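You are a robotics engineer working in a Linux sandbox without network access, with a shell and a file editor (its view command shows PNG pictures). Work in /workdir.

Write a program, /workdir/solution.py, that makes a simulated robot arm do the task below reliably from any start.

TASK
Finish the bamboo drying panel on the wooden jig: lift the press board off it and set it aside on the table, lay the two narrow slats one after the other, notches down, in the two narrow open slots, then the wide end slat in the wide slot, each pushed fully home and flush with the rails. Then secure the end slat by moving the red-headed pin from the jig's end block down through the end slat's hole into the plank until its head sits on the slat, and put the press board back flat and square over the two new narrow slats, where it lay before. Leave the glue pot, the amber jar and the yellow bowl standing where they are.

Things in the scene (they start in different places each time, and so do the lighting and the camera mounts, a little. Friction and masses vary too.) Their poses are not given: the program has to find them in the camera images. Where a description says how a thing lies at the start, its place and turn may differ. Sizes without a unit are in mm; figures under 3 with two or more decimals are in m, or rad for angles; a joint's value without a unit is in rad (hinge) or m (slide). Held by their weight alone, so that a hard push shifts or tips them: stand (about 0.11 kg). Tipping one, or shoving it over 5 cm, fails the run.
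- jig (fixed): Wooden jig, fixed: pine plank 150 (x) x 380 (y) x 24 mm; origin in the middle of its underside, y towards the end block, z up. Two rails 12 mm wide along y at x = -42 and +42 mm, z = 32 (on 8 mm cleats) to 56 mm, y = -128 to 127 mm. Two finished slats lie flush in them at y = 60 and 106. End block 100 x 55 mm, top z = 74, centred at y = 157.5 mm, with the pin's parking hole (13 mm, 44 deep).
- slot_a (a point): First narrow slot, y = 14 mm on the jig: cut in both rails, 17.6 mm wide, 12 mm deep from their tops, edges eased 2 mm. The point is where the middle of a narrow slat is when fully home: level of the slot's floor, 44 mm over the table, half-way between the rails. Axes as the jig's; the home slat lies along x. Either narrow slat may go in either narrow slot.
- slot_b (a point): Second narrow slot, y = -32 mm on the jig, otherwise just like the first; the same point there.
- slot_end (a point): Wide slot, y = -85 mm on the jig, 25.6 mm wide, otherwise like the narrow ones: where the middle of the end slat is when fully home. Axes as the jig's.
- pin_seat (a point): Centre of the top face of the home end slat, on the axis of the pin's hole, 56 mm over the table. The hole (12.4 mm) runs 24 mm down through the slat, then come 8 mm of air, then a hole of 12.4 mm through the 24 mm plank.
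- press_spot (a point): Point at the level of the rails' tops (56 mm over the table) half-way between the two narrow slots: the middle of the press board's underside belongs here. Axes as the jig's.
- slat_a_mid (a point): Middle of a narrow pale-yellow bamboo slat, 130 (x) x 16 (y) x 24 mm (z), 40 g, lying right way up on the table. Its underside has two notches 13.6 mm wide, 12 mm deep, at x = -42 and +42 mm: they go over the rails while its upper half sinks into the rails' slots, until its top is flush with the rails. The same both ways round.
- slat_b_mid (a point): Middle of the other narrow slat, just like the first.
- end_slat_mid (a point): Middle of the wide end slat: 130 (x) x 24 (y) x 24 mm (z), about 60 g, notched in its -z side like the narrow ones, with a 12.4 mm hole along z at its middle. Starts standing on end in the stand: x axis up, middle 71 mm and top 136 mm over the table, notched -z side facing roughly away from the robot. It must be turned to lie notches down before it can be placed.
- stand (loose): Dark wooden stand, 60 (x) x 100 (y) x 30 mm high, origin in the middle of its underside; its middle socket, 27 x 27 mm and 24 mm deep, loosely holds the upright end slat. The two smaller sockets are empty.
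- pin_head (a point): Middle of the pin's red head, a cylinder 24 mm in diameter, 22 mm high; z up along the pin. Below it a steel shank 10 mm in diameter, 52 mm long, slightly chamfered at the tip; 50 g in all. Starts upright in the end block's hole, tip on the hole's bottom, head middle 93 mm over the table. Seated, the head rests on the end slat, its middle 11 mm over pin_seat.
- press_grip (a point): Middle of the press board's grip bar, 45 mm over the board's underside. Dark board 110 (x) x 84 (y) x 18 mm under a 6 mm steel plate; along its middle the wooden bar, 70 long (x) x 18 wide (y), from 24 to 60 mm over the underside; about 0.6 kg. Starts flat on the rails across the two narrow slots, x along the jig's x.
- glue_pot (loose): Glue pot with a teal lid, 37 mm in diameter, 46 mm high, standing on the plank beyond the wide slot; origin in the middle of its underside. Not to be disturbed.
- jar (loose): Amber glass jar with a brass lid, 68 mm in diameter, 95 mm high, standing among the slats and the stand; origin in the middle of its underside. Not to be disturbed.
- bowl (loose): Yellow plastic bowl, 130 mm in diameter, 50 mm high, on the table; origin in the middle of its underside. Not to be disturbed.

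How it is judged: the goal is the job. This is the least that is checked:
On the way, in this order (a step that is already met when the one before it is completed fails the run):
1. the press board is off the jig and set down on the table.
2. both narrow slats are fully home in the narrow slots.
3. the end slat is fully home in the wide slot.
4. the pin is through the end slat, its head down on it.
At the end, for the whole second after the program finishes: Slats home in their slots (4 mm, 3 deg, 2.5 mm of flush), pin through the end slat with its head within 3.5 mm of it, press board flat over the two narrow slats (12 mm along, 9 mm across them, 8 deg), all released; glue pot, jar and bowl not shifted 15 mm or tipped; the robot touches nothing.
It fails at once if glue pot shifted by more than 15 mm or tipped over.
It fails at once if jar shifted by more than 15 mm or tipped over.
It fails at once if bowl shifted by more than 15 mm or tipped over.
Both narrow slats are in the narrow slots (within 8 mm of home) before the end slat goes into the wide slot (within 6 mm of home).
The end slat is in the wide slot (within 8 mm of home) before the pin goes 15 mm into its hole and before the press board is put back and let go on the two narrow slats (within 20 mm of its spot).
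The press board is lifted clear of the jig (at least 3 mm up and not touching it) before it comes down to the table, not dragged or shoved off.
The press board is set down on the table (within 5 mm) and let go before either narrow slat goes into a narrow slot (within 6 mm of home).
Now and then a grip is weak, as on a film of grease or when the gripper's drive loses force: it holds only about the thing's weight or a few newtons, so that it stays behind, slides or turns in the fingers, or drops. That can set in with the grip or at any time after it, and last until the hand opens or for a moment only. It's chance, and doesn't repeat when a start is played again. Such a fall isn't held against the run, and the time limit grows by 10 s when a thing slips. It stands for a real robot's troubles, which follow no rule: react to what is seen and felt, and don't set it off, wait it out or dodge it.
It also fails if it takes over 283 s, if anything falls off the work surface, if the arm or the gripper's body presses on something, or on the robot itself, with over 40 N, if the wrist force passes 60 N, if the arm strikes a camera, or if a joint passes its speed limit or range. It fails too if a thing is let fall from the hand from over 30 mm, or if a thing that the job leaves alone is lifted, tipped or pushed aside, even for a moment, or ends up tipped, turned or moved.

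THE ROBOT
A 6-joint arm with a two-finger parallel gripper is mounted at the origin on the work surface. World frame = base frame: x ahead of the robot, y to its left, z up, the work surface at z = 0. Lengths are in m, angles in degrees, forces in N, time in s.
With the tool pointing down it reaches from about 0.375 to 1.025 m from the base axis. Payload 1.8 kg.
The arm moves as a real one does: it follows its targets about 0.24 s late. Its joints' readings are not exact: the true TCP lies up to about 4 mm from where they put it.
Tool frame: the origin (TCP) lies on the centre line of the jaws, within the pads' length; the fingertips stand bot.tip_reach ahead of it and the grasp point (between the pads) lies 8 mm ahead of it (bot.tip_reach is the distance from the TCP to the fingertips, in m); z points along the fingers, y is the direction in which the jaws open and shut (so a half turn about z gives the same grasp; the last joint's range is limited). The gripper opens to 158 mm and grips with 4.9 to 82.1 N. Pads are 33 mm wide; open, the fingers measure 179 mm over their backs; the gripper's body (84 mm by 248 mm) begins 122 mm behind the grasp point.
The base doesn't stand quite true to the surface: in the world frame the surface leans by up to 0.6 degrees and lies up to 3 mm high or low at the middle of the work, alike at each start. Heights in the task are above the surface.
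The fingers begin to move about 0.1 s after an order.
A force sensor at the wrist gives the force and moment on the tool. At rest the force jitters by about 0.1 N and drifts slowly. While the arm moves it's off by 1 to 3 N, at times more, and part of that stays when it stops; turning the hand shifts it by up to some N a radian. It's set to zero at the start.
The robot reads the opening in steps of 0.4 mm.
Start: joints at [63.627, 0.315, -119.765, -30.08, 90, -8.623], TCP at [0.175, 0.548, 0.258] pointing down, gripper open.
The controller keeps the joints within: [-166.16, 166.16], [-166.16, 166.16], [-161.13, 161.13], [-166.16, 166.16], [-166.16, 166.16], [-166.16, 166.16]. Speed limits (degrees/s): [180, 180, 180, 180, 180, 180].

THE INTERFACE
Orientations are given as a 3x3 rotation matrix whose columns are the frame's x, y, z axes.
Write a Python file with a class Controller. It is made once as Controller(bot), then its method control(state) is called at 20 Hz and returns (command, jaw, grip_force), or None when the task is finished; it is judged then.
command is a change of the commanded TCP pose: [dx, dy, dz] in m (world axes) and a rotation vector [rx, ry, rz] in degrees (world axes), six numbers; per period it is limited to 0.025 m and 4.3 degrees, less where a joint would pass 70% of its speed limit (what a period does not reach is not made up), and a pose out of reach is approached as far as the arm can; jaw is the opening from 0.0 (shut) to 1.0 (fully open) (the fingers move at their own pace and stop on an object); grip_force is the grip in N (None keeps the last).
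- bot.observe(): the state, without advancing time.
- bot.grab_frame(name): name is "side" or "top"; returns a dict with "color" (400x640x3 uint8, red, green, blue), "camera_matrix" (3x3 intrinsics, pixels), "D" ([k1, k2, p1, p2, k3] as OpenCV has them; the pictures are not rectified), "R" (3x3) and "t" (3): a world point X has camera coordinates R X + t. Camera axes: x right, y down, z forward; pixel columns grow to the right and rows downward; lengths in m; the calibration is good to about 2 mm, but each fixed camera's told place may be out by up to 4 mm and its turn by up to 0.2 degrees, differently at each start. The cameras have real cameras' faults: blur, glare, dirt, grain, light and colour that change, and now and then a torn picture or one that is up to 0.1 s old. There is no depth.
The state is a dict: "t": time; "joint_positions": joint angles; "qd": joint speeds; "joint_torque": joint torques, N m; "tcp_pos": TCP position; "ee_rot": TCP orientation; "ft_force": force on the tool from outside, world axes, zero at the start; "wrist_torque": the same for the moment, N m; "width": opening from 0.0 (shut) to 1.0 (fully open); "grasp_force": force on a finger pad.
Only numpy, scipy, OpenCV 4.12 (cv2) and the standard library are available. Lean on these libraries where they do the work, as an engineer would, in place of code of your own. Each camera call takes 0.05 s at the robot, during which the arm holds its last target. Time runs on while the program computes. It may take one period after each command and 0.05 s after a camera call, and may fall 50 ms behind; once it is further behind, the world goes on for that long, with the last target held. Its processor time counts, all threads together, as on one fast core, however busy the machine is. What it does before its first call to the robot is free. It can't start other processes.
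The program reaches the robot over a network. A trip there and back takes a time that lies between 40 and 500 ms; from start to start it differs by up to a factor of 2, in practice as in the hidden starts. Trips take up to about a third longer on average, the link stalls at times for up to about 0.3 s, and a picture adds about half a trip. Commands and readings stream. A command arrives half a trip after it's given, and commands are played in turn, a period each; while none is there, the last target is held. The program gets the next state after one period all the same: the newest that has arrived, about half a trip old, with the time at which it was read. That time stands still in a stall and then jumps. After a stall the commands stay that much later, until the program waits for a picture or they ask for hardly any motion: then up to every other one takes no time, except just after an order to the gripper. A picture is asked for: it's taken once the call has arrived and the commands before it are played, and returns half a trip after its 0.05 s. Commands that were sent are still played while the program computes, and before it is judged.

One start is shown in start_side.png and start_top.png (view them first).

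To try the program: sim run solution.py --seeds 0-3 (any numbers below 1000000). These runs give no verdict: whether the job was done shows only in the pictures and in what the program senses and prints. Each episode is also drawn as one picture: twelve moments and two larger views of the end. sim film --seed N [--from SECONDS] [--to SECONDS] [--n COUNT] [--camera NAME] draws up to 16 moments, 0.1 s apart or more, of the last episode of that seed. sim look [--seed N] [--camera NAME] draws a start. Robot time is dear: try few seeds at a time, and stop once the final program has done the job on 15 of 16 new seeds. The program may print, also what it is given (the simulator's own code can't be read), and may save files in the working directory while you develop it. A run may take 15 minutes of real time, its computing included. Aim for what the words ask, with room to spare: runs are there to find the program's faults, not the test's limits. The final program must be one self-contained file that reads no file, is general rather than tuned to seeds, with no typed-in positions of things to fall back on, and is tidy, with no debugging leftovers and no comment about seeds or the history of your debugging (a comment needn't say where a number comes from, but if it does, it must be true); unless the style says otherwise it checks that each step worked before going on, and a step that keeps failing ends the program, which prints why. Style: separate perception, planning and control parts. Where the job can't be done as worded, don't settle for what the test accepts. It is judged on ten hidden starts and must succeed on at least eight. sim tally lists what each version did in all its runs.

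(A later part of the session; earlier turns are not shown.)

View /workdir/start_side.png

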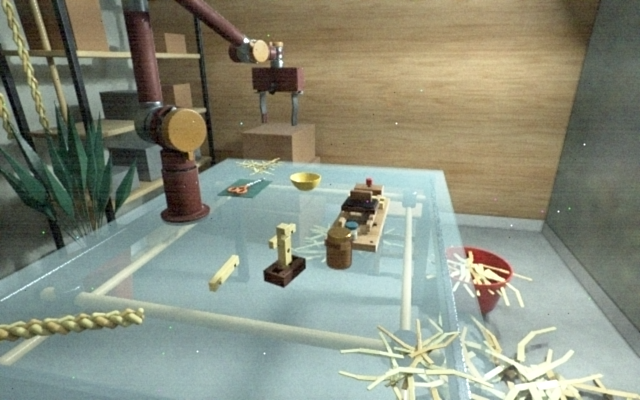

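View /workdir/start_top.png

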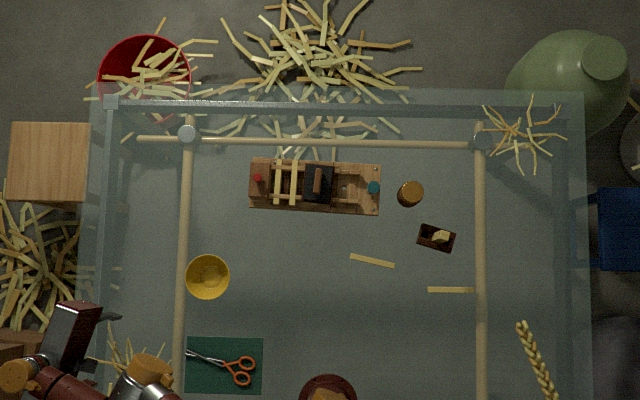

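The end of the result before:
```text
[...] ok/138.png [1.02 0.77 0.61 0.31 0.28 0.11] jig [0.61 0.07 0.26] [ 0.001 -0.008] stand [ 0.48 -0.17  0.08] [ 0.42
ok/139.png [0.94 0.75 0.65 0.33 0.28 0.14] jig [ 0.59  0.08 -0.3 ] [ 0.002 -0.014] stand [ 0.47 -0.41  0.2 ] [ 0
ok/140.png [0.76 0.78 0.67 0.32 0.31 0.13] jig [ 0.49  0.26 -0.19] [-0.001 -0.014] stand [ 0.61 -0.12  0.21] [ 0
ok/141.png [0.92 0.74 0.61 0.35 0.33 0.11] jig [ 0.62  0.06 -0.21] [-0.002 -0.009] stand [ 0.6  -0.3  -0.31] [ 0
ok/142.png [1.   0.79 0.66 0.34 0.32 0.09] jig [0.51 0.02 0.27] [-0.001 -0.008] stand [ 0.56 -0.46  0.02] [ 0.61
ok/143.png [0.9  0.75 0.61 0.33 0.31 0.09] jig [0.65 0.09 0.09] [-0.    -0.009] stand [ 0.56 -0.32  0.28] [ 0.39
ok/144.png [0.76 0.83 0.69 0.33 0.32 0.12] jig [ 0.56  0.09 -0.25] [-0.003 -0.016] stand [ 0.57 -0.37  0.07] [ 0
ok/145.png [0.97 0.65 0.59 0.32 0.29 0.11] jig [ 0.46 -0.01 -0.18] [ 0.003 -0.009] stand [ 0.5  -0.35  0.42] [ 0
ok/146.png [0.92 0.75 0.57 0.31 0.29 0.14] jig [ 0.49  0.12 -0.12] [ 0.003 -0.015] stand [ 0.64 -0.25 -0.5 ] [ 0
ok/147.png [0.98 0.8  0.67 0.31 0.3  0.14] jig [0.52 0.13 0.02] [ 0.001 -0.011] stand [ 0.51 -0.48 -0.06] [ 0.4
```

```bash
cd /workdir; cat >> dev/p1_perc.py <<'E'
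def blank_jig(pic, jig):
    pic.blank(jig, PLANK)
    pic.blank(jig, (SLAT_LENGTH, 0.26, RAIL_TOP))
    pic.blank(jig.moved(0, BLOCK_Y), BLOCK)


E
cat > dev/p2_plan.py <<'E'
# =============================================================================
# Planning
# =============================================================================
SHOULDER_Z, UPPER_ARM, FOREARM, SIDE_OFFSET, WRIST_LINK, HAND_LENGTH = (
    0.3041, 0.4517, 0.423, 0.0862, 0.2, 0.2863)   # fitted to joint and TCP readings
JOINT_RANGE = np.radians([160, 160, 155, 160, 160, 160])
PAD_WIDTH, FINGER_THICKNESS, FULL_OPENING, GRASP_AHEAD = 0.033, 0.0105, 0.158, 0.008


def tool_rotation(yaw, tilt):
    """Tool pointing down, x axis at yaw; a positive tilt swings the fingers towards that axis."""
    return Rotation.from_euler("ZXY", np.stack([yaw, np.full_like(yaw, np.pi), tilt], axis=-1))


def joint_angles(pos, yaw, tilt):
    """Elbow-up inverse kinematics for rows of poses; NaN where a pose is out of reach."""
    rot = tool_rotation(yaw, tilt)
    wrist = pos - HAND_LENGTH * rot.apply(UP)
    radius = np.hypot(wrist[:, 0], wrist[:, 1])
    with np.errstate(invalid="ignore"):
        q1 = np.arctan2(wrist[:, 1], wrist[:, 0]) - np.arcsin(SIDE_OFFSET / radius)
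        rest = (Rotation.from_euler("z", -np.nan_to_num(q1)[:, None]) * rot
                * Rotation.from_euler("y", -np.pi / 2))
        pitch, swing, roll = rest.as_euler("YZX").T
        r = np.sqrt(radius ** 2 - SIDE_OFFSET ** 2) - WRIST_LINK * np.sin(pitch)
        z = wrist[:, 2] - SHOULDER_Z - WRIST_LINK * np.cos(pitch)
        bend = np.arccos((r * r + z * z - UPPER_ARM ** 2 - FOREARM ** 2) / (2 * UPPER_ARM * FOREARM))
    q2 = np.arctan2(r, z) - np.arctan2(FOREARM * np.sin(bend), UPPER_ARM + FOREARM * np.cos(bend))
    return np.column_stack([q1, q2, -bend, pitch - q2 - bend, swing + np.pi / 2, wrap(roll - np.pi)])


def reachable(pos, yaw, tilt=0.0):
    q = joint_angles(np.array([pos]), np.array([float(yaw)]), np.array([float(tilt)]))
    return bool((abs(q) < JOINT_RANGE).all())


def jaw_yaw(pose, near):
    """Of the two tool turns that put the jaws across a thing, the one nearer to a given turn."""
    yaw = near + wrap(pose.yaw - near, np.pi)
    twist = yaw - np.arctan2(pose.y, pose.x)
    return yaw - np.sign(twist) * np.pi if abs(twist) > np.radians(135) else yaw


def smooth_path(start, goal, speed, period):
    """Set points (x, y, z, yaw, tilt), one per period, swinging about the base."""
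    def polar(p):
        return np.array([np.hypot(p[0], p[1]), np.arctan2(p[1], p[0]), *p[2:]])

    def points(count):
        share = (1 - np.cos(np.linspace(0, np.pi, count + 1))) / 2
        p = polar(start) + share[:, None] * (polar(goal) - polar(start))
        return np.column_stack([p[:, 0] * np.cos(p[:, 1]), p[:, 0] * np.sin(p[:, 1]), p[:, 2:]])

    count = 24
    trial = points(count)
    q = joint_angles(trial[:, :3], trial[:, 3], trial[:, 4])
    if not (abs(q) < JOINT_RANGE + np.radians(4)).all():
        raise Failure("the way to %s is out of the arm's reach" % np.round(goal, 3))
    steps = np.diff(trial, axis=0)
    lengths, turns = np.linalg.norm(steps[:, :3], axis=1), np.linalg.norm(steps[:, 3:], axis=1)
    duration = max(count * lengths.max() / speed,
                   count * turns.max() / np.radians(75),
                   count * abs(np.diff(q, axis=0)).max() / np.radians(100),
                   np.sqrt(5 * lengths.sum() / 1.2), np.sqrt(5 * turns.sum() / 4.0))
    return points(int(duration / period) + 1)[1:]


def rectangle(pose, size_x, size_y):
    return pose.point(np.array([1, 1, -1, -1]) * size_x / 2, np.array([1, -1, -1, 1]) * size_y / 2)[:, :2]


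class Floor:
    """Map of how high things stand on the table."""
    STEP, CORNER, SHAPE = 0.004, np.array([0.0, -0.8]), (400, 250)

    def __init__(self, boxes):
        self.height = np.zeros(self.SHAPE, np.float32)
        for pose, (size_x, size_y, top) in sorted(boxes, key=lambda box: box[1][2]):
            cv2.fillConvexPoly(self.height, self._cells(rectangle(pose, size_x, size_y)), top)

    def _cells(self, xy):
        return np.round((xy - self.CORNER) / self.STEP).astype(np.int32)

    def tallest(self, corners):
        mask = np.zeros(self.SHAPE, np.uint8)
        cv2.fillConvexPoly(mask, cv2.convexHull(self._cells(corners)), 1)
        return float((self.height * mask).max())

    def tallest_on_way(self, a, b, radius):
        """Top of the highest thing under a disc that swings about the base from a to b."""
        r = np.linspace(np.hypot(*a[:2]), np.hypot(*b[:2]), 12)
        angle = np.linspace(np.arctan2(a[1], a[0]), np.arctan2(b[1], b[0]), 12)
        way = self._cells(np.column_stack([r * np.cos(angle), r * np.sin(angle)]))
        mask = cv2.polylines(np.zeros(self.SHAPE, np.uint8), [way], False, 1, int(2 * radius / self.STEP) + 1)
        return float((self.height * mask).max())

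    def free_places(self, near, room):
        """Places on the table, the best first: roomy up to a point, then close to near."""
        free = cv2.distanceTransform((self.height == 0).astype(np.uint8), cv2.DIST_L2, 5) * self.STEP
        rows, cols = np.mgrid[0:self.SHAPE[0]:3, 0:self.SHAPE[1]:3]
        x, y = self.CORNER[0] + cols * self.STEP, self.CORNER[1] + rows * self.STEP
        radius, free = np.hypot(x, y), free[rows, cols]
        good = (radius > 0.42) & (radius < 0.72) & (abs(y) < 0.9 * x) & (abs(y) < 0.4) & (free > room)
        merit = np.minimum(free, room + 0.03) - 0.1 * np.hypot(x - near[0], y - near[1])
        return np.column_stack([x[good], y[good]])[np.argsort(-merit[good])]


def place_for_press(floor, press):
    places = floor.free_places(press.xy, np.hypot(*BOARD[:2]) / 2 + 0.02)
    if not len(places):
        raise Failure("there is no room on the table for the press board")
    return Pose(*places[0], press.yaw)


def place_for_turning(floor, near, yaw):
    """Where to lay a thing down with the hand leaning over it from the +x side of the place."""
    for xy in floor.free_places(near, SLAT_LENGTH / 2 + 0.015)[:400]:
        place = Pose(*xy, yaw)
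        if (floor.tallest(rectangle(place.moved(0.10), 0.10, 0.28)) < 0.04
                and floor.tallest(rectangle(place.moved(0.22), 0.14, 0.28)) < 0.10):
            return place
    return None


def corner_depth(tilt, tip_reach):
    """How far the lowest corner of a leaning pad is under the grasp point."""
    return (tip_reach - GRASP_AHEAD) * np.cos(tilt) + PAD_WIDTH / 2 * abs(np.sin(tilt))


E
cat > dev/p3_ctrl.py <<'E'
# =============================================================================
# Control
# =============================================================================
PERIOD = 0.05
LAG = 0.45   # from an order to its effect in the readings: the arm's lag and a network trip


class Arm:
    """Motions as generators: each yield sends the present targets for one period."""

    def __init__(self, state):
        self.history = deque(maxlen=8)
        self.read(state)
        self.jaw, self.grip, self.held = FULL_OPENING, 20.0, None
        self.adopt_pose()

    def read(self, state):
        self.fresh = not self.history or state["t"] > self.history[-1]["t"]
        if self.fresh:
            self.history.append(state)
        self.state = state
        self.at = np.asarray(state["tcp_pos"], float)
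        self.width = state["width"] * FULL_OPENING

    def adopt_pose(self):
        """Takes the pose of the resting arm as the commanded one."""
        rot = np.asarray(self.state["ee_rot"])
        self.pos, self.yaw, self.tilt = self.at.copy(), np.arctan2(rot[1, 0], rot[0, 0]), 0.0
        self.sent = self.at.copy(), Rotation.from_matrix(rot)

    def command(self):
        rot = tool_rotation(float(self.yaw), float(self.tilt))
        step = np.concatenate([self.pos - self.sent[0], (rot * self.sent[1].inv()).as_rotvec(degrees=True)])
        self.sent = self.pos.copy(), rot
        return step, float(np.clip(self.jaw / FULL_OPENING, 0, 1)), self.grip

    def force(self, samples=1):
        return np.mean([s["ft_force"] for s in list(self.history)[-samples:]], axis=0)

    def tick(self):
        yield
        if self.held is not None and abs(self.width - self.held) > 0.004:
            self.held = None
            raise Setback("the thing has left the fingers")

    def wait(self, seconds):
        """Waits by the robot's clock, which stands still while the link stalls."""
        end = self.state["t"] + seconds
        while self.state["t"] < end:
            yield from self.tick()

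    def settle(self, tolerance=0.0005, timeout=2.0):
        end = self.state["t"] + timeout
        while self.state["t"] < end:
            yield from self.tick()
            recent = np.array([s["tcp_pos"] for s in list(self.history)[-3:]])
            if np.linalg.norm(recent - self.pos, axis=1).max() < tolerance:
                return

    def move(self, pos, yaw=None, tilt=None, speed=0.42):
        goal = [*pos, self.yaw if yaw is None else yaw, self.tilt if tilt is None else tilt]
        for point in smooth_path([*self.pos, self.yaw, self.tilt], goal, speed, PERIOD):
            self.pos, self.yaw, self.tilt = point[:3], point[3], point[4]
            yield from self.tick()

    def move_z(self, z, speed=0.3):
        yield from self.move([*self.pos[:2], z], speed=speed)

    def feel_down(self, lowest, speed, force, zero=None):
        """Sinks until the hand is pushed up with the given force, then takes the load off.
        Returns the height of the contact, or None if there is none above lowest."""
        zero = self.force(4) if zero is None else zero
        end = self.state["t"] + (self.pos[2] - lowest) / speed * 2 + 3.0
        while self.state["t"] < end:
            load = self.force() - zero
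            if load[2] > force or np.linalg.norm(load) > force + 12:
                self.pos = np.array([*self.pos[:2], self.at[2] + 0.0001])
                return self.at[2]
            if self.at[2] < lowest + 0.0004:
                return None
            if self.at[2] - self.pos[2] < speed * LAG + 0.0008:
                pace = speed if load[2] < 1.5 else min(speed, 0.004)
                self.pos = np.array([*self.pos[:2], max(lowest - 0.001, self.pos[2] - pace * PERIOD)])
            yield from self.tick()
        return self.at[2]

    def order_jaw(self, opening):
        self.held, self.jaw = None, opening

    def await_jaw(self):
        end = self.state["t"] + 2.0
        while abs(self.width - self.jaw) > 0.0015 and self.state["t"] < end:
            yield from self.tick()

    def set_jaw(self, opening):
        self.order_jaw(opening)
        yield from self.await_jaw()

    def squeeze(self, size, grip, speed=0.05):
        """Closes gently on something of about the given size until the fingers stand still."""
        self.grip = grip
        while self.jaw > max(0.0, size - 0.008):
            self.jaw = max(0.0, self.jaw - speed * PERIOD)
            yield from self.tick()
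        yield from self.wait(0.25)
        end = self.state["t"] + 1.5
        while self.state["t"] < end and np.ptp([s["width"] for s in list(self.history)[-4:]]) > 0.003:
            yield from self.tick()

    def grasp(self, size, grip):
        yield from self.squeeze(size, grip)
        if abs(self.width - size) > 0.003:
            raise Setback("the fingers closed to %.1f mm, not on %.0f mm" % (self.width / MM, size / MM))
        self.held = self.width

    def release(self, gap=0.008):
        yield from self.set_jaw(min(FULL_OPENING, self.width + gap))


E
cat > dev/p4_job.py <<'E'
# =============================================================================
# The job
# =============================================================================
TRIES = 3
PARK = Pose(0.26, 0.45, 0.0)   # the arm hides nothing from the top camera here
SLAT_TIPS, PRESS_TIPS, PIN_TIPS = 0.008, 0.034, 0.005   # fingertips over a held thing's (head's) underside


class Job:
    def __init__(self, bot, arm):
        self.bot, self.arm, self.tip = bot, arm, bot.tip_reach
        self.shift = np.zeros(2)   # where the arm finds things, less where the camera sees them
        self.touches = []          # (place, height of the table there as the arm reads it)
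        self.things = {}           # name: (pose in the camera's frame, size of its box)

    # ---- knowledge of the scene
    def felt(self, pose):
        return Pose(*(pose.xy + self.shift), pose.yaw)

    def seen(self, pose):
        return Pose(*(pose.xy - self.shift), pose.yaw)

    def level(self, xy):
        """TCP height with the fingertips on the table at xy, and how far that may be out."""
        if not self.touches:
            return self.tip, 0.010
        place, z = min(reversed(self.touches), key=lambda t: np.linalg.norm(t[0] - xy[:2]))
        return z + self.tip, 0.002 + 0.015 * np.linalg.norm(place - xy[:2])

    def floor(self, without=None):
        boxes = [(self.jig, PLANK), (self.jig, (SLAT_LENGTH, 0.26, RAIL_TOP)), (self.jig.moved(0, BLOCK_Y), BLOCK)]
        boxes += [box for name, box in self.things.items() if name != without]
        return Floor([(self.felt(pose), size) for pose, size in boxes])

    def picture(self, frames=3):
        return Picture([self.bot.grab_frame("top") for _ in range(frames)])

    def survey(self):
        pic = self.picture(4)
        jig = self.jig = find_jig(pic)
        things = self.things
        things["press"] = (find_press(pic, RAIL_TOP, middle=jig.point(0, PRESS_Y)[:2], radius=0.03)[1],
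                           (*BOARD[:2], RAIL_TOP + BAR[2]))
        things["pin"] = jig.moved(0, BLOCK_Y), (PIN_DIAMETER, PIN_DIAMETER, PIN_PARKED_Z + PIN_HEAD / 2)
        things["pot"] = find_pot(pic, jig)[1], (POT[0], *POT)
        blank_jig(pic, jig)
        for name, (diameter, top) in (("bowl", BOWL), ("jar", JAR)):
            pose = find_round(pic, {"yellow": 1.0}, diameter, min(top, 0.08))[1]
            things[name] = pose, (diameter + 0.008, diameter + 0.008, top)
            pic.blank_round(pose, diameter, top)
        things["stand"] = find_stand(pic), STAND
        things["end slat"] = things["stand"][0], (WIDE, WIDE, END_SLAT_TOP)
        pic.blank(*things["stand"])
        pic.blank(*things["end slat"])
        for name in ("slat 1", "slat 2"):
            rating, pose = find_slat(pic, NARROW, SLAT_HEIGHT)
            things[name] = pose, (SLAT_LENGTH, NARROW, SLAT_HEIGHT)
            pic.blank(*things[name])

    def look(self):
        yield from self.travel(PARK.xy, self.arm.yaw, settle=False, lowest=0.2)
        yield from self.arm.settle(0.03)
        return self.picture()

    # ---- moving about
    def travel(self, xy, yaw, tilt=0.0, carrying=None, hang=0.0, radius=0.05, lowest=0.0, settle=True):
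        """Rises until all that hangs under the fingertips clears the way, and swings over to xy."""
        arm, floor = self.arm, self.floor(carrying)
        if carrying is None:
            radius = max(arm.jaw, arm.width) / 2 + 0.04
        top = max(floor.tallest_on_way(arm.pos, xy, radius) + hang,
                  floor.tallest_on_way(arm.pos, xy, 0.15) - 0.11, lowest)
        z = self.level(xy)[0] + top + 0.022
        if arm.pos[2] < z - 0.002:
            yield from arm.move_z(z)
            yield from arm.settle(0.02)
        yield from arm.move([*xy, z], yaw, tilt)
        if settle:
            yield from arm.settle(0.006)
            yield from arm.await_jaw()

    def sink(self, z):
        """Goes down to z, where nothing should be in the way, and comes to rest."""
        yield from self.arm.move_z(z, speed=0.2)
        yield from self.arm.settle()

    def touch(self, height, what, tolerance=0.003):
        """Feels for a face at a height over the table, and notes the table's level from it."""
        arm = self.arm
        level, doubt = self.level(arm.pos)
        z = yield from arm.feel_down(level + height - doubt - tolerance, 0.008, 2.5)
        if z is None or z > level + height + doubt + tolerance:
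            raise Setback("%s is not at the height it should be" % what)
        self.touches.append((arm.pos[:2].copy(), z - height - self.tip))
        return z

    def gauge(self, axis, size):
        """Centres the jaws on a fixed part that lies between them; returns the middle."""
        arm = self.arm
        for speed in (0.04, 0.02, 0.02):
            zero = arm.force(4)
            yield from arm.squeeze(size, 5.0, speed)
            push = (arm.force(3) - zero) @ axis
            middle = arm.at + axis * np.sign(push) * max(0.0, arm.width - size - 0.0008) / 2
            error = (middle - arm.pos) @ axis
            print('gauge',arm.width,push,error)
            if arm.width < size - 0.002:
                raise Failure("the fingers missed the jig while gauging it")
            arm.order_jaw(size + 0.005 if abs(error) > 0.0015 else size + 0.01)
            yield from arm.move(arm.pos + axis * error)
            yield from arm.await_jaw()
            if abs(error) < 0.0015:
                return arm.pos.copy()
            yield from arm.settle()
        raise Failure("gauging the jig gave no steady result")

    # ---- steps
    def gauge_along(self):
        """Finds the end block with the fingers, to learn the camera's error along the jig."""
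        arm, block = self.arm, self.felt(self.jig).moved(0, BLOCK_Y)
        arm.order_jaw(BLOCK[1] + 0.038)
        yield from self.travel(block.xy, jaw_yaw(block, 0.0))
        yield from self.sink(self.tip + BLOCK[2] + 0.002)
        z = yield from arm.feel_down(self.tip + RAIL_TOP - 0.008, 0.008, 2.5)
        if z is not None:
            self.touches.append((block.xy, z - RAIL_TOP - self.tip))
        yield from self.sink(self.level(block.xy)[0] + RAIL_TOP + 0.007)
        middle = yield from self.gauge(block.ey, BLOCK[1])
        self.shift += block.local(middle)[1] * block.ey[:2]

    def gauge_across(self):
        """Finds the rails with the fingers, to learn the camera's error across the jig."""
        arm, rails, size = self.arm, self.felt(self.jig).moved(0, -0.045), 2 * RAIL_X + RAIL_WIDTH
        arm.order_jaw(size + 0.04)
        yield from self.travel(rails.xy, jaw_yaw(rails.moved(turn=np.pi / 2), arm.yaw))
        yield from self.sink(self.level(rails.xy)[0] + RAIL_TOP - 0.014)
        middle = yield from self.gauge(rails.ex, size)
        self.shift += rails.local(middle)[0] * rails.ex[:2]
        print('shift',self.shift)

    def move_press(self, goal, base):
        arm = self.arm
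        press, size = self.felt(self.things["press"][0]), self.things["press"][1]
        start = size[2] - BAR[2]
        arm.order_jaw(BAR[1] + 0.02)
        yaw = jaw_yaw(press, goal.yaw)
        yield from self.travel(press.xy, yaw)
        level, doubt = self.level(press.xy)
        yield from self.sink(level + start + BOARD[2] + doubt + 0.002)
        z = yield from self.touch(start + BOARD[2], "the press board")
        yield from arm.move_z(z + PRESS_TIPS - BOARD[2])
        yield from arm.grasp(BAR[1], 70.0)
        yield from self.travel(goal.xy, jaw_yaw(goal, yaw), carrying="press", hang=PRESS_TIPS, radius=0.085)
        level, doubt = self.level(goal.xy)
        yield from self.sink(level + base + PRESS_TIPS + doubt + 0.004)
        z = yield from arm.feel_down(level + base + PRESS_TIPS - doubt - 0.008, 0.008, 5.0)
        print('press down',z-level-base-PRESS_TIPS)
        yield from arm.wait(0.2)
        yield from arm.release(0.014)
        self.things["press"] = self.seen(goal), (*BOARD[:2], base + BAR[2])

    def remove_press(self):
        goal = place_for_press(self.floor("press"), self.felt(self.things["press"][0]))
        yield from self.move_press(goal, 0.0)

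    def return_press(self):
        yield from self.move_press(self.felt(self.jig).moved(0, PRESS_Y), RAIL_TOP)

    def lay_end_slat(self):
        """Takes the upright slat with a leaning hand and lays it on the table, notches down."""
        arm, slat = self.arm, self.felt(self.things["end slat"][0])
        tilt = np.radians(40)
        laid_tilt = tilt - np.pi / 2
        grasp_z, back = 0.076, corner_depth(laid_tilt, self.tip) + 0.006 - SLAT_HEIGHT / 2
        floor = self.floor("end slat")
        places = (place_for_turning(floor, slat.xy, slat.yaw * 0 + yaw) for yaw in np.radians([0, -30, 30, -60, 60]))
        place = next((p for p in places if p is not None), None)
        if place is None:
            raise Failure("there is no room on the table to lay the end slat down")

        def tcp(point, yaw, lean):
            return point - GRASP_AHEAD * tool_rotation(float(yaw), float(lean)).apply(UP)

        table = self.level(slat.xy)[0] - self.tip
        grasp = tcp(slat.point(-back, 0, table + grasp_z), slat.yaw, tilt)
        arm.order_jaw(WIDE + 0.024)
        yield from self.travel(grasp[:2], slat.yaw, tilt, lowest=0.13)
        yield from self.sink(grasp[2])
        yield from arm.grasp(WIDE, 60.0)
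        yield from arm.move_z(grasp[2] + 0.035, speed=0.06)
        level, doubt = self.level(place.xy)
        down = tcp(place.point(0, 0, level - self.tip + SLAT_HEIGHT / 2 + back), place.yaw, laid_tilt)
        yield from self.travel(down[:2], place.yaw, laid_tilt, carrying="end slat", hang=0.065, radius=0.16)
        yield from self.sink(down[2] + doubt + 0.008)
        z = yield from arm.feel_down(down[2] - doubt - 0.008, 0.008, 2.5)
        print('laid',z-down[2])
        yield from arm.wait(0.2)
        yield from arm.release(0.02)
        self.things["end slat"] = self.seen(place), (SLAT_LENGTH, WIDE, SLAT_HEIGHT)
        yield from arm.move_z(arm.pos[2] + 0.09)

    def pick_slat(self, name):
        arm = self.arm
        slat, (_, width, _) = self.felt(self.things[name][0]), self.things[name][1]
        arm.order_jaw(width + 0.018)
        yield from self.travel(slat.xy, jaw_yaw(slat, self.jig.yaw))
        level, doubt = self.level(slat.xy)
        yield from self.sink(level + doubt + 0.002)
        z = yield from self.touch(0.0, "the table beside the slat")
        yield from arm.move_z(z + SLAT_TIPS)
        yield from arm.grasp(width, 60.0)

    def fit_slat(self, name, slot_y):
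        arm, slot = self.arm, self.felt(self.jig).moved(0, slot_y)
        yield from self.pick_slat(name)
        yield from self.travel(slot.xy, jaw_yaw(slot, arm.yaw), carrying=name, hang=SLAT_TIPS, radius=0.08)
        home = self.level(slot.xy)[0] + RAIL_TOP - SLAT_HEIGHT + SLAT_TIPS
        yield from self.sink(home + SLAT_HEIGHT + 0.004)
        zero = arm.force(4)
        x = y = 0.0
        xs = iter(np.array([1, -1, 2, -2, 3, -3, 4, -4, 5, -5]) * 0.0013)
        ys = iter(np.array([1, -1, 2, -2]) * 0.003)
        while True:
            z = yield from arm.feel_down(home - 0.005, 0.008, 8.0, zero)
            print(name,'try',x,y,None if z is None else round((z-home)/MM,1),np.round(np.array(slot.local(arm.at))/MM,1))
            if z is None:
                raise Setback("the slat met nothing in the slot")
            if z < home + 0.004:
                break
            if z > home + 1.5 * SLOT_DEPTH:
                y = next(ys, None)
            else:
                x = next(xs, None)
            if x is None or y is None:
                raise Setback("the slat does not go into the slot")
            yield from arm.move_z(z + 0.0015)
            yield from arm.wait(0.15)
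            yield from arm.move(slot.point(x, y, z + 0.0015))
            yield from arm.settle(0.0005, 0.8)
        yield from arm.wait(0.2)
        yield from arm.release()
        self.things[name] = self.seen(slot), (SLAT_LENGTH, self.things[name][1][1], RAIL_TOP)
        yield from self.push_down(slot, RAIL_TOP, name)

    def push_down(self, pose, top, what):
        """Presses on a thing with shut fingers and checks that it is down."""
        arm, level = self.arm, self.level(pose.xy)[0]
        yield from arm.move_z(level + top + 0.016)
        yield from arm.settle(0.008)
        yield from arm.set_jaw(0.0)
        yield from self.sink(level + top + 0.003)
        z = yield from arm.feel_down(level + top - 0.005, 0.006, 8.0)
        print(what,'pushed',None if z is None else round((z-level-top)/MM,1))
        if z is None or z > level + top + 0.002:
            raise Setback("the %s is not down in its place" % what)
        yield from arm.move_z(level + top + 0.02)

    def move_pin(self):
        arm, jig = self.arm, self.felt(self.jig)
        pin, seat = jig.moved(0, BLOCK_Y), jig.moved(0, WIDE_SLOT_Y)
        arm.order_jaw(PIN_DIAMETER + 0.016)
        yield from self.travel(pin.xy, jaw_yaw(pin.moved(turn=np.pi / 2), arm.yaw))
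        yield from self.sink(self.level(pin.xy)[0] + PIN_PARKED_Z - PIN_HEAD / 2 + PIN_TIPS)
        yield from arm.grasp(PIN_DIAMETER, 60.0)
        hang = PIN_SHANK + PIN_TIPS
        yield from arm.move_z(self.level(pin.xy)[0] + BLOCK[2] + hang + 0.01, speed=0.08)
        yield from self.travel(seat.xy, arm.yaw, carrying="pin", hang=hang, radius=0.03)
        home = self.level(seat.xy)[0] + RAIL_TOP + PIN_TIPS
        yield from self.sink(home + PIN_SHANK + 0.004)
        zero = arm.force(4)
        spots = iter([(r * np.cos(a), r * np.sin(a)) for r, n in ((0.002, 6), (0.004, 10))
                      for a in np.arange(n) * 2 * np.pi / n])
        while True:
            z = yield from arm.feel_down(home - 0.005, 0.010, 6.0, zero)
            print('pin try',None if z is None else round((z-home)/MM,1),np.round(np.array(seat.local(arm.at))/MM,1))
            if z is None:
                raise Setback("the pin met nothing")
            if z < home + 0.004:
                break
            spot = next(spots, None)
            if spot is None:
                raise Setback("the pin does not go into the hole")
            yield from arm.move_z(z + 0.002)
            yield from arm.wait(0.15)
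            yield from arm.move(seat.point(*spot, z + 0.002))
            yield from arm.settle(0.0005, 0.8)
        yield from arm.wait(0.2)
        yield from arm.release()
        self.things["pin"] = self.seen(seat), (PIN_DIAMETER, PIN_DIAMETER, RAIL_TOP + PIN_HEAD)
        yield from self.push_down(seat, RAIL_TOP + PIN_HEAD, "pin")

    def run(self):
        arm = self.arm
        yield from arm.wait(0.1)
        self.survey()
        yield from arm.wait(0.2)
        arm.adopt_pose()
        def T(s): print('== %.1f'%arm.state['t'],s)
        T('gauge'); yield from self.gauge_along()
        T('press'); yield from self.remove_press()
        T('gauge'); yield from self.gauge_across()
        T('lay'); yield from self.lay_end_slat()
        for name, y in zip(("slat 1", "slat 2"), NARROW_SLOTS_Y):
            T(name); yield from self.fit_slat(name, y)
        T('look'); pic = yield from self.look()
        blank_jig(pic,self.jig)
        old=self.things["end slat"][0]
        r,pose=find_slat(pic,WIDE,SLAT_HEIGHT,middle=old.xy,radius=.04); print(r,old.local(pose.xy))
        self.things["end slat"]=pose,self.things["end slat"][1]
        old=self.things["press"][0]
        r,pose=find_press(pic,0,middle=old.xy,radius=.04); print(r,old.local(pose.xy))
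        self.things["press"]=pose,self.things["press"][1]
        T('end'); yield from self.fit_slat("end slat", WIDE_SLOT_Y)
        T('pin'); yield from self.move_pin()
        T('press'); yield from self.return_press()
        T('look'); pic = yield from self.look()
        r,pose=find_press(pic,RAIL_TOP,middle=self.jig.point(0,PRESS_Y)[:2],radius=.04); print(r,self.jig.local(pose.xy))


class Controller:
    def __init__(self, bot):
        self.arm = Arm(bot.observe())
        self.steps = Job(bot, self.arm).run()

    def control(self, state):
        self.arm.read(state)
        try:
            next(self.steps)
        except StopIteration:
            return None
        except (Failure, Setback) as reason:
            print("Stopped:", reason)
            return None
        return self.arm.command()
E
cat > dev/wrap.py <<'E'


import pickle, os, traceback
_C=Controller
class _Bot:
    def __init__(s,b): s.b=b; s.tip_reach=b.tip_reach; s.pics=[]; s.t=0
    def observe(s): return s.b.observe()
    def grab_frame(s,n):
        f=s.b.grab_frame(n); s.pics.append((s.t,n,f)); return f
class Controller(_C):
    def __init__(s,bot):
        s.wb=_Bot(bot); s.log=[]; _C.__init__(s,s.wb)
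    def control(s,st):
        s.wb.t=st['t']
        try: r=_C.control(s,st)
        except Exception: print(traceback.format_exc()); r=None
        a=s.arm; g=s.steps; names=[]
        while g is not None and hasattr(g,'gi_code'): names.append(g.gi_code.co_name); g=g.gi_yieldfrom
        s.log.append(dict(st,cp=a.pos.copy(),yaw=a.yaw,tilt=a.tilt,jaw=a.jaw,grip=a.grip,held=a.held,tag='/'.join(n for n in names[1:] if n!='tick')))
        if r is None or len(s.log)%500==0:
            key='%d'%(abs(s.wb.pics[0][2]['t'][0])*1e7)
            pickle.dump((s.log,s.wb.pics),open('/workdir/data/run_%s.pkl'%key,'wb'))
            if r is None: print('log',key)
        return r
E
cat > dev/build.sh <<'E'
cd /workdir; cat dev/p0_head.py dev/p1_perc.py dev/p2_plan.py dev/p3_ctrl.py dev/p4_job.py > solution.py; cat solution.py dev/wrap.py > dev/logged.py
E
sh dev/build.sh; python3 - <<'E'
import pickle,numpy as np
from solution import *
L,P=pickle.load(open('data/ex.pkl','rb'))
for i,(y,t) in ((576,(.3,np.pi/4)),(656,(0,-np.pi/4)),(728,(np.pi/2,0))):
    print(np.degrees(joint_angles(np.array([L[i]['tcp_pos']]),np.array([y]),np.array([float(t)]))).round(1),L[i]['joint_positions'].round(1))
for x,y,yaw in [(.48,-.17,.08),(.47,-.26,-.19),(.49,-.28,.5),(.46,-.4,-.9),(.7,-.16,.5),(.46,-.15,-.9),(.46,-.15,.5)]:
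    print(np.degrees(joint_angles(np.array([[x-.02,y,.08],[x-.02,y,.18]]),np.array([yaw]*2),np.radians([40.]*2))).round())
E
```

```text
[[ -50.4   15.5 -131.9  -78.3  130.8  -59.8]] [ -50.5   15.8 -132.1  -78.9  131.2  -59.7]
[[ -13.6   17.  -100.7   15.8   74.7   -4.1]] [ -16.1   17.  -100.2   16.3   78.7  -11.6]
[[ -29.5   22.8  -92.8  -25.6   90.  -119.5]] [ -29.7   22.8  -92.7  -25.3   90.3 -119.6]
[[ -49.   54. -158. -149.  121.  -46.]
 [ -49.   18. -162. -117.  121.  -46.]]
[[ -54.   54. -154. -149.  116.  -36.]
 [ -54.   24. -158. -123.  116.  -36.]]
[[ -60.   25. -144.  -80.  130.  -89.]
 [ -60.    6. -142.  -58.  130.  -89.]]
[[ -50.   52. -142. -144.   89.    1.]
 [ -50.   31. -146. -127.   89.    1.]]
[[ -34.   41. -127. -100.  125.  -56.]
 [ -34.   26. -128.  -85.  125.  -56.]]
[[ -16.   59. -155. -159.   68.   28.]
 [ -16.   27. -161. -132.   68.   28.]]
[[ -54.   30. -159. -105.  130.  -81.]
 [ -54.   -5. -157.  -69.  130.  -81.]]
```

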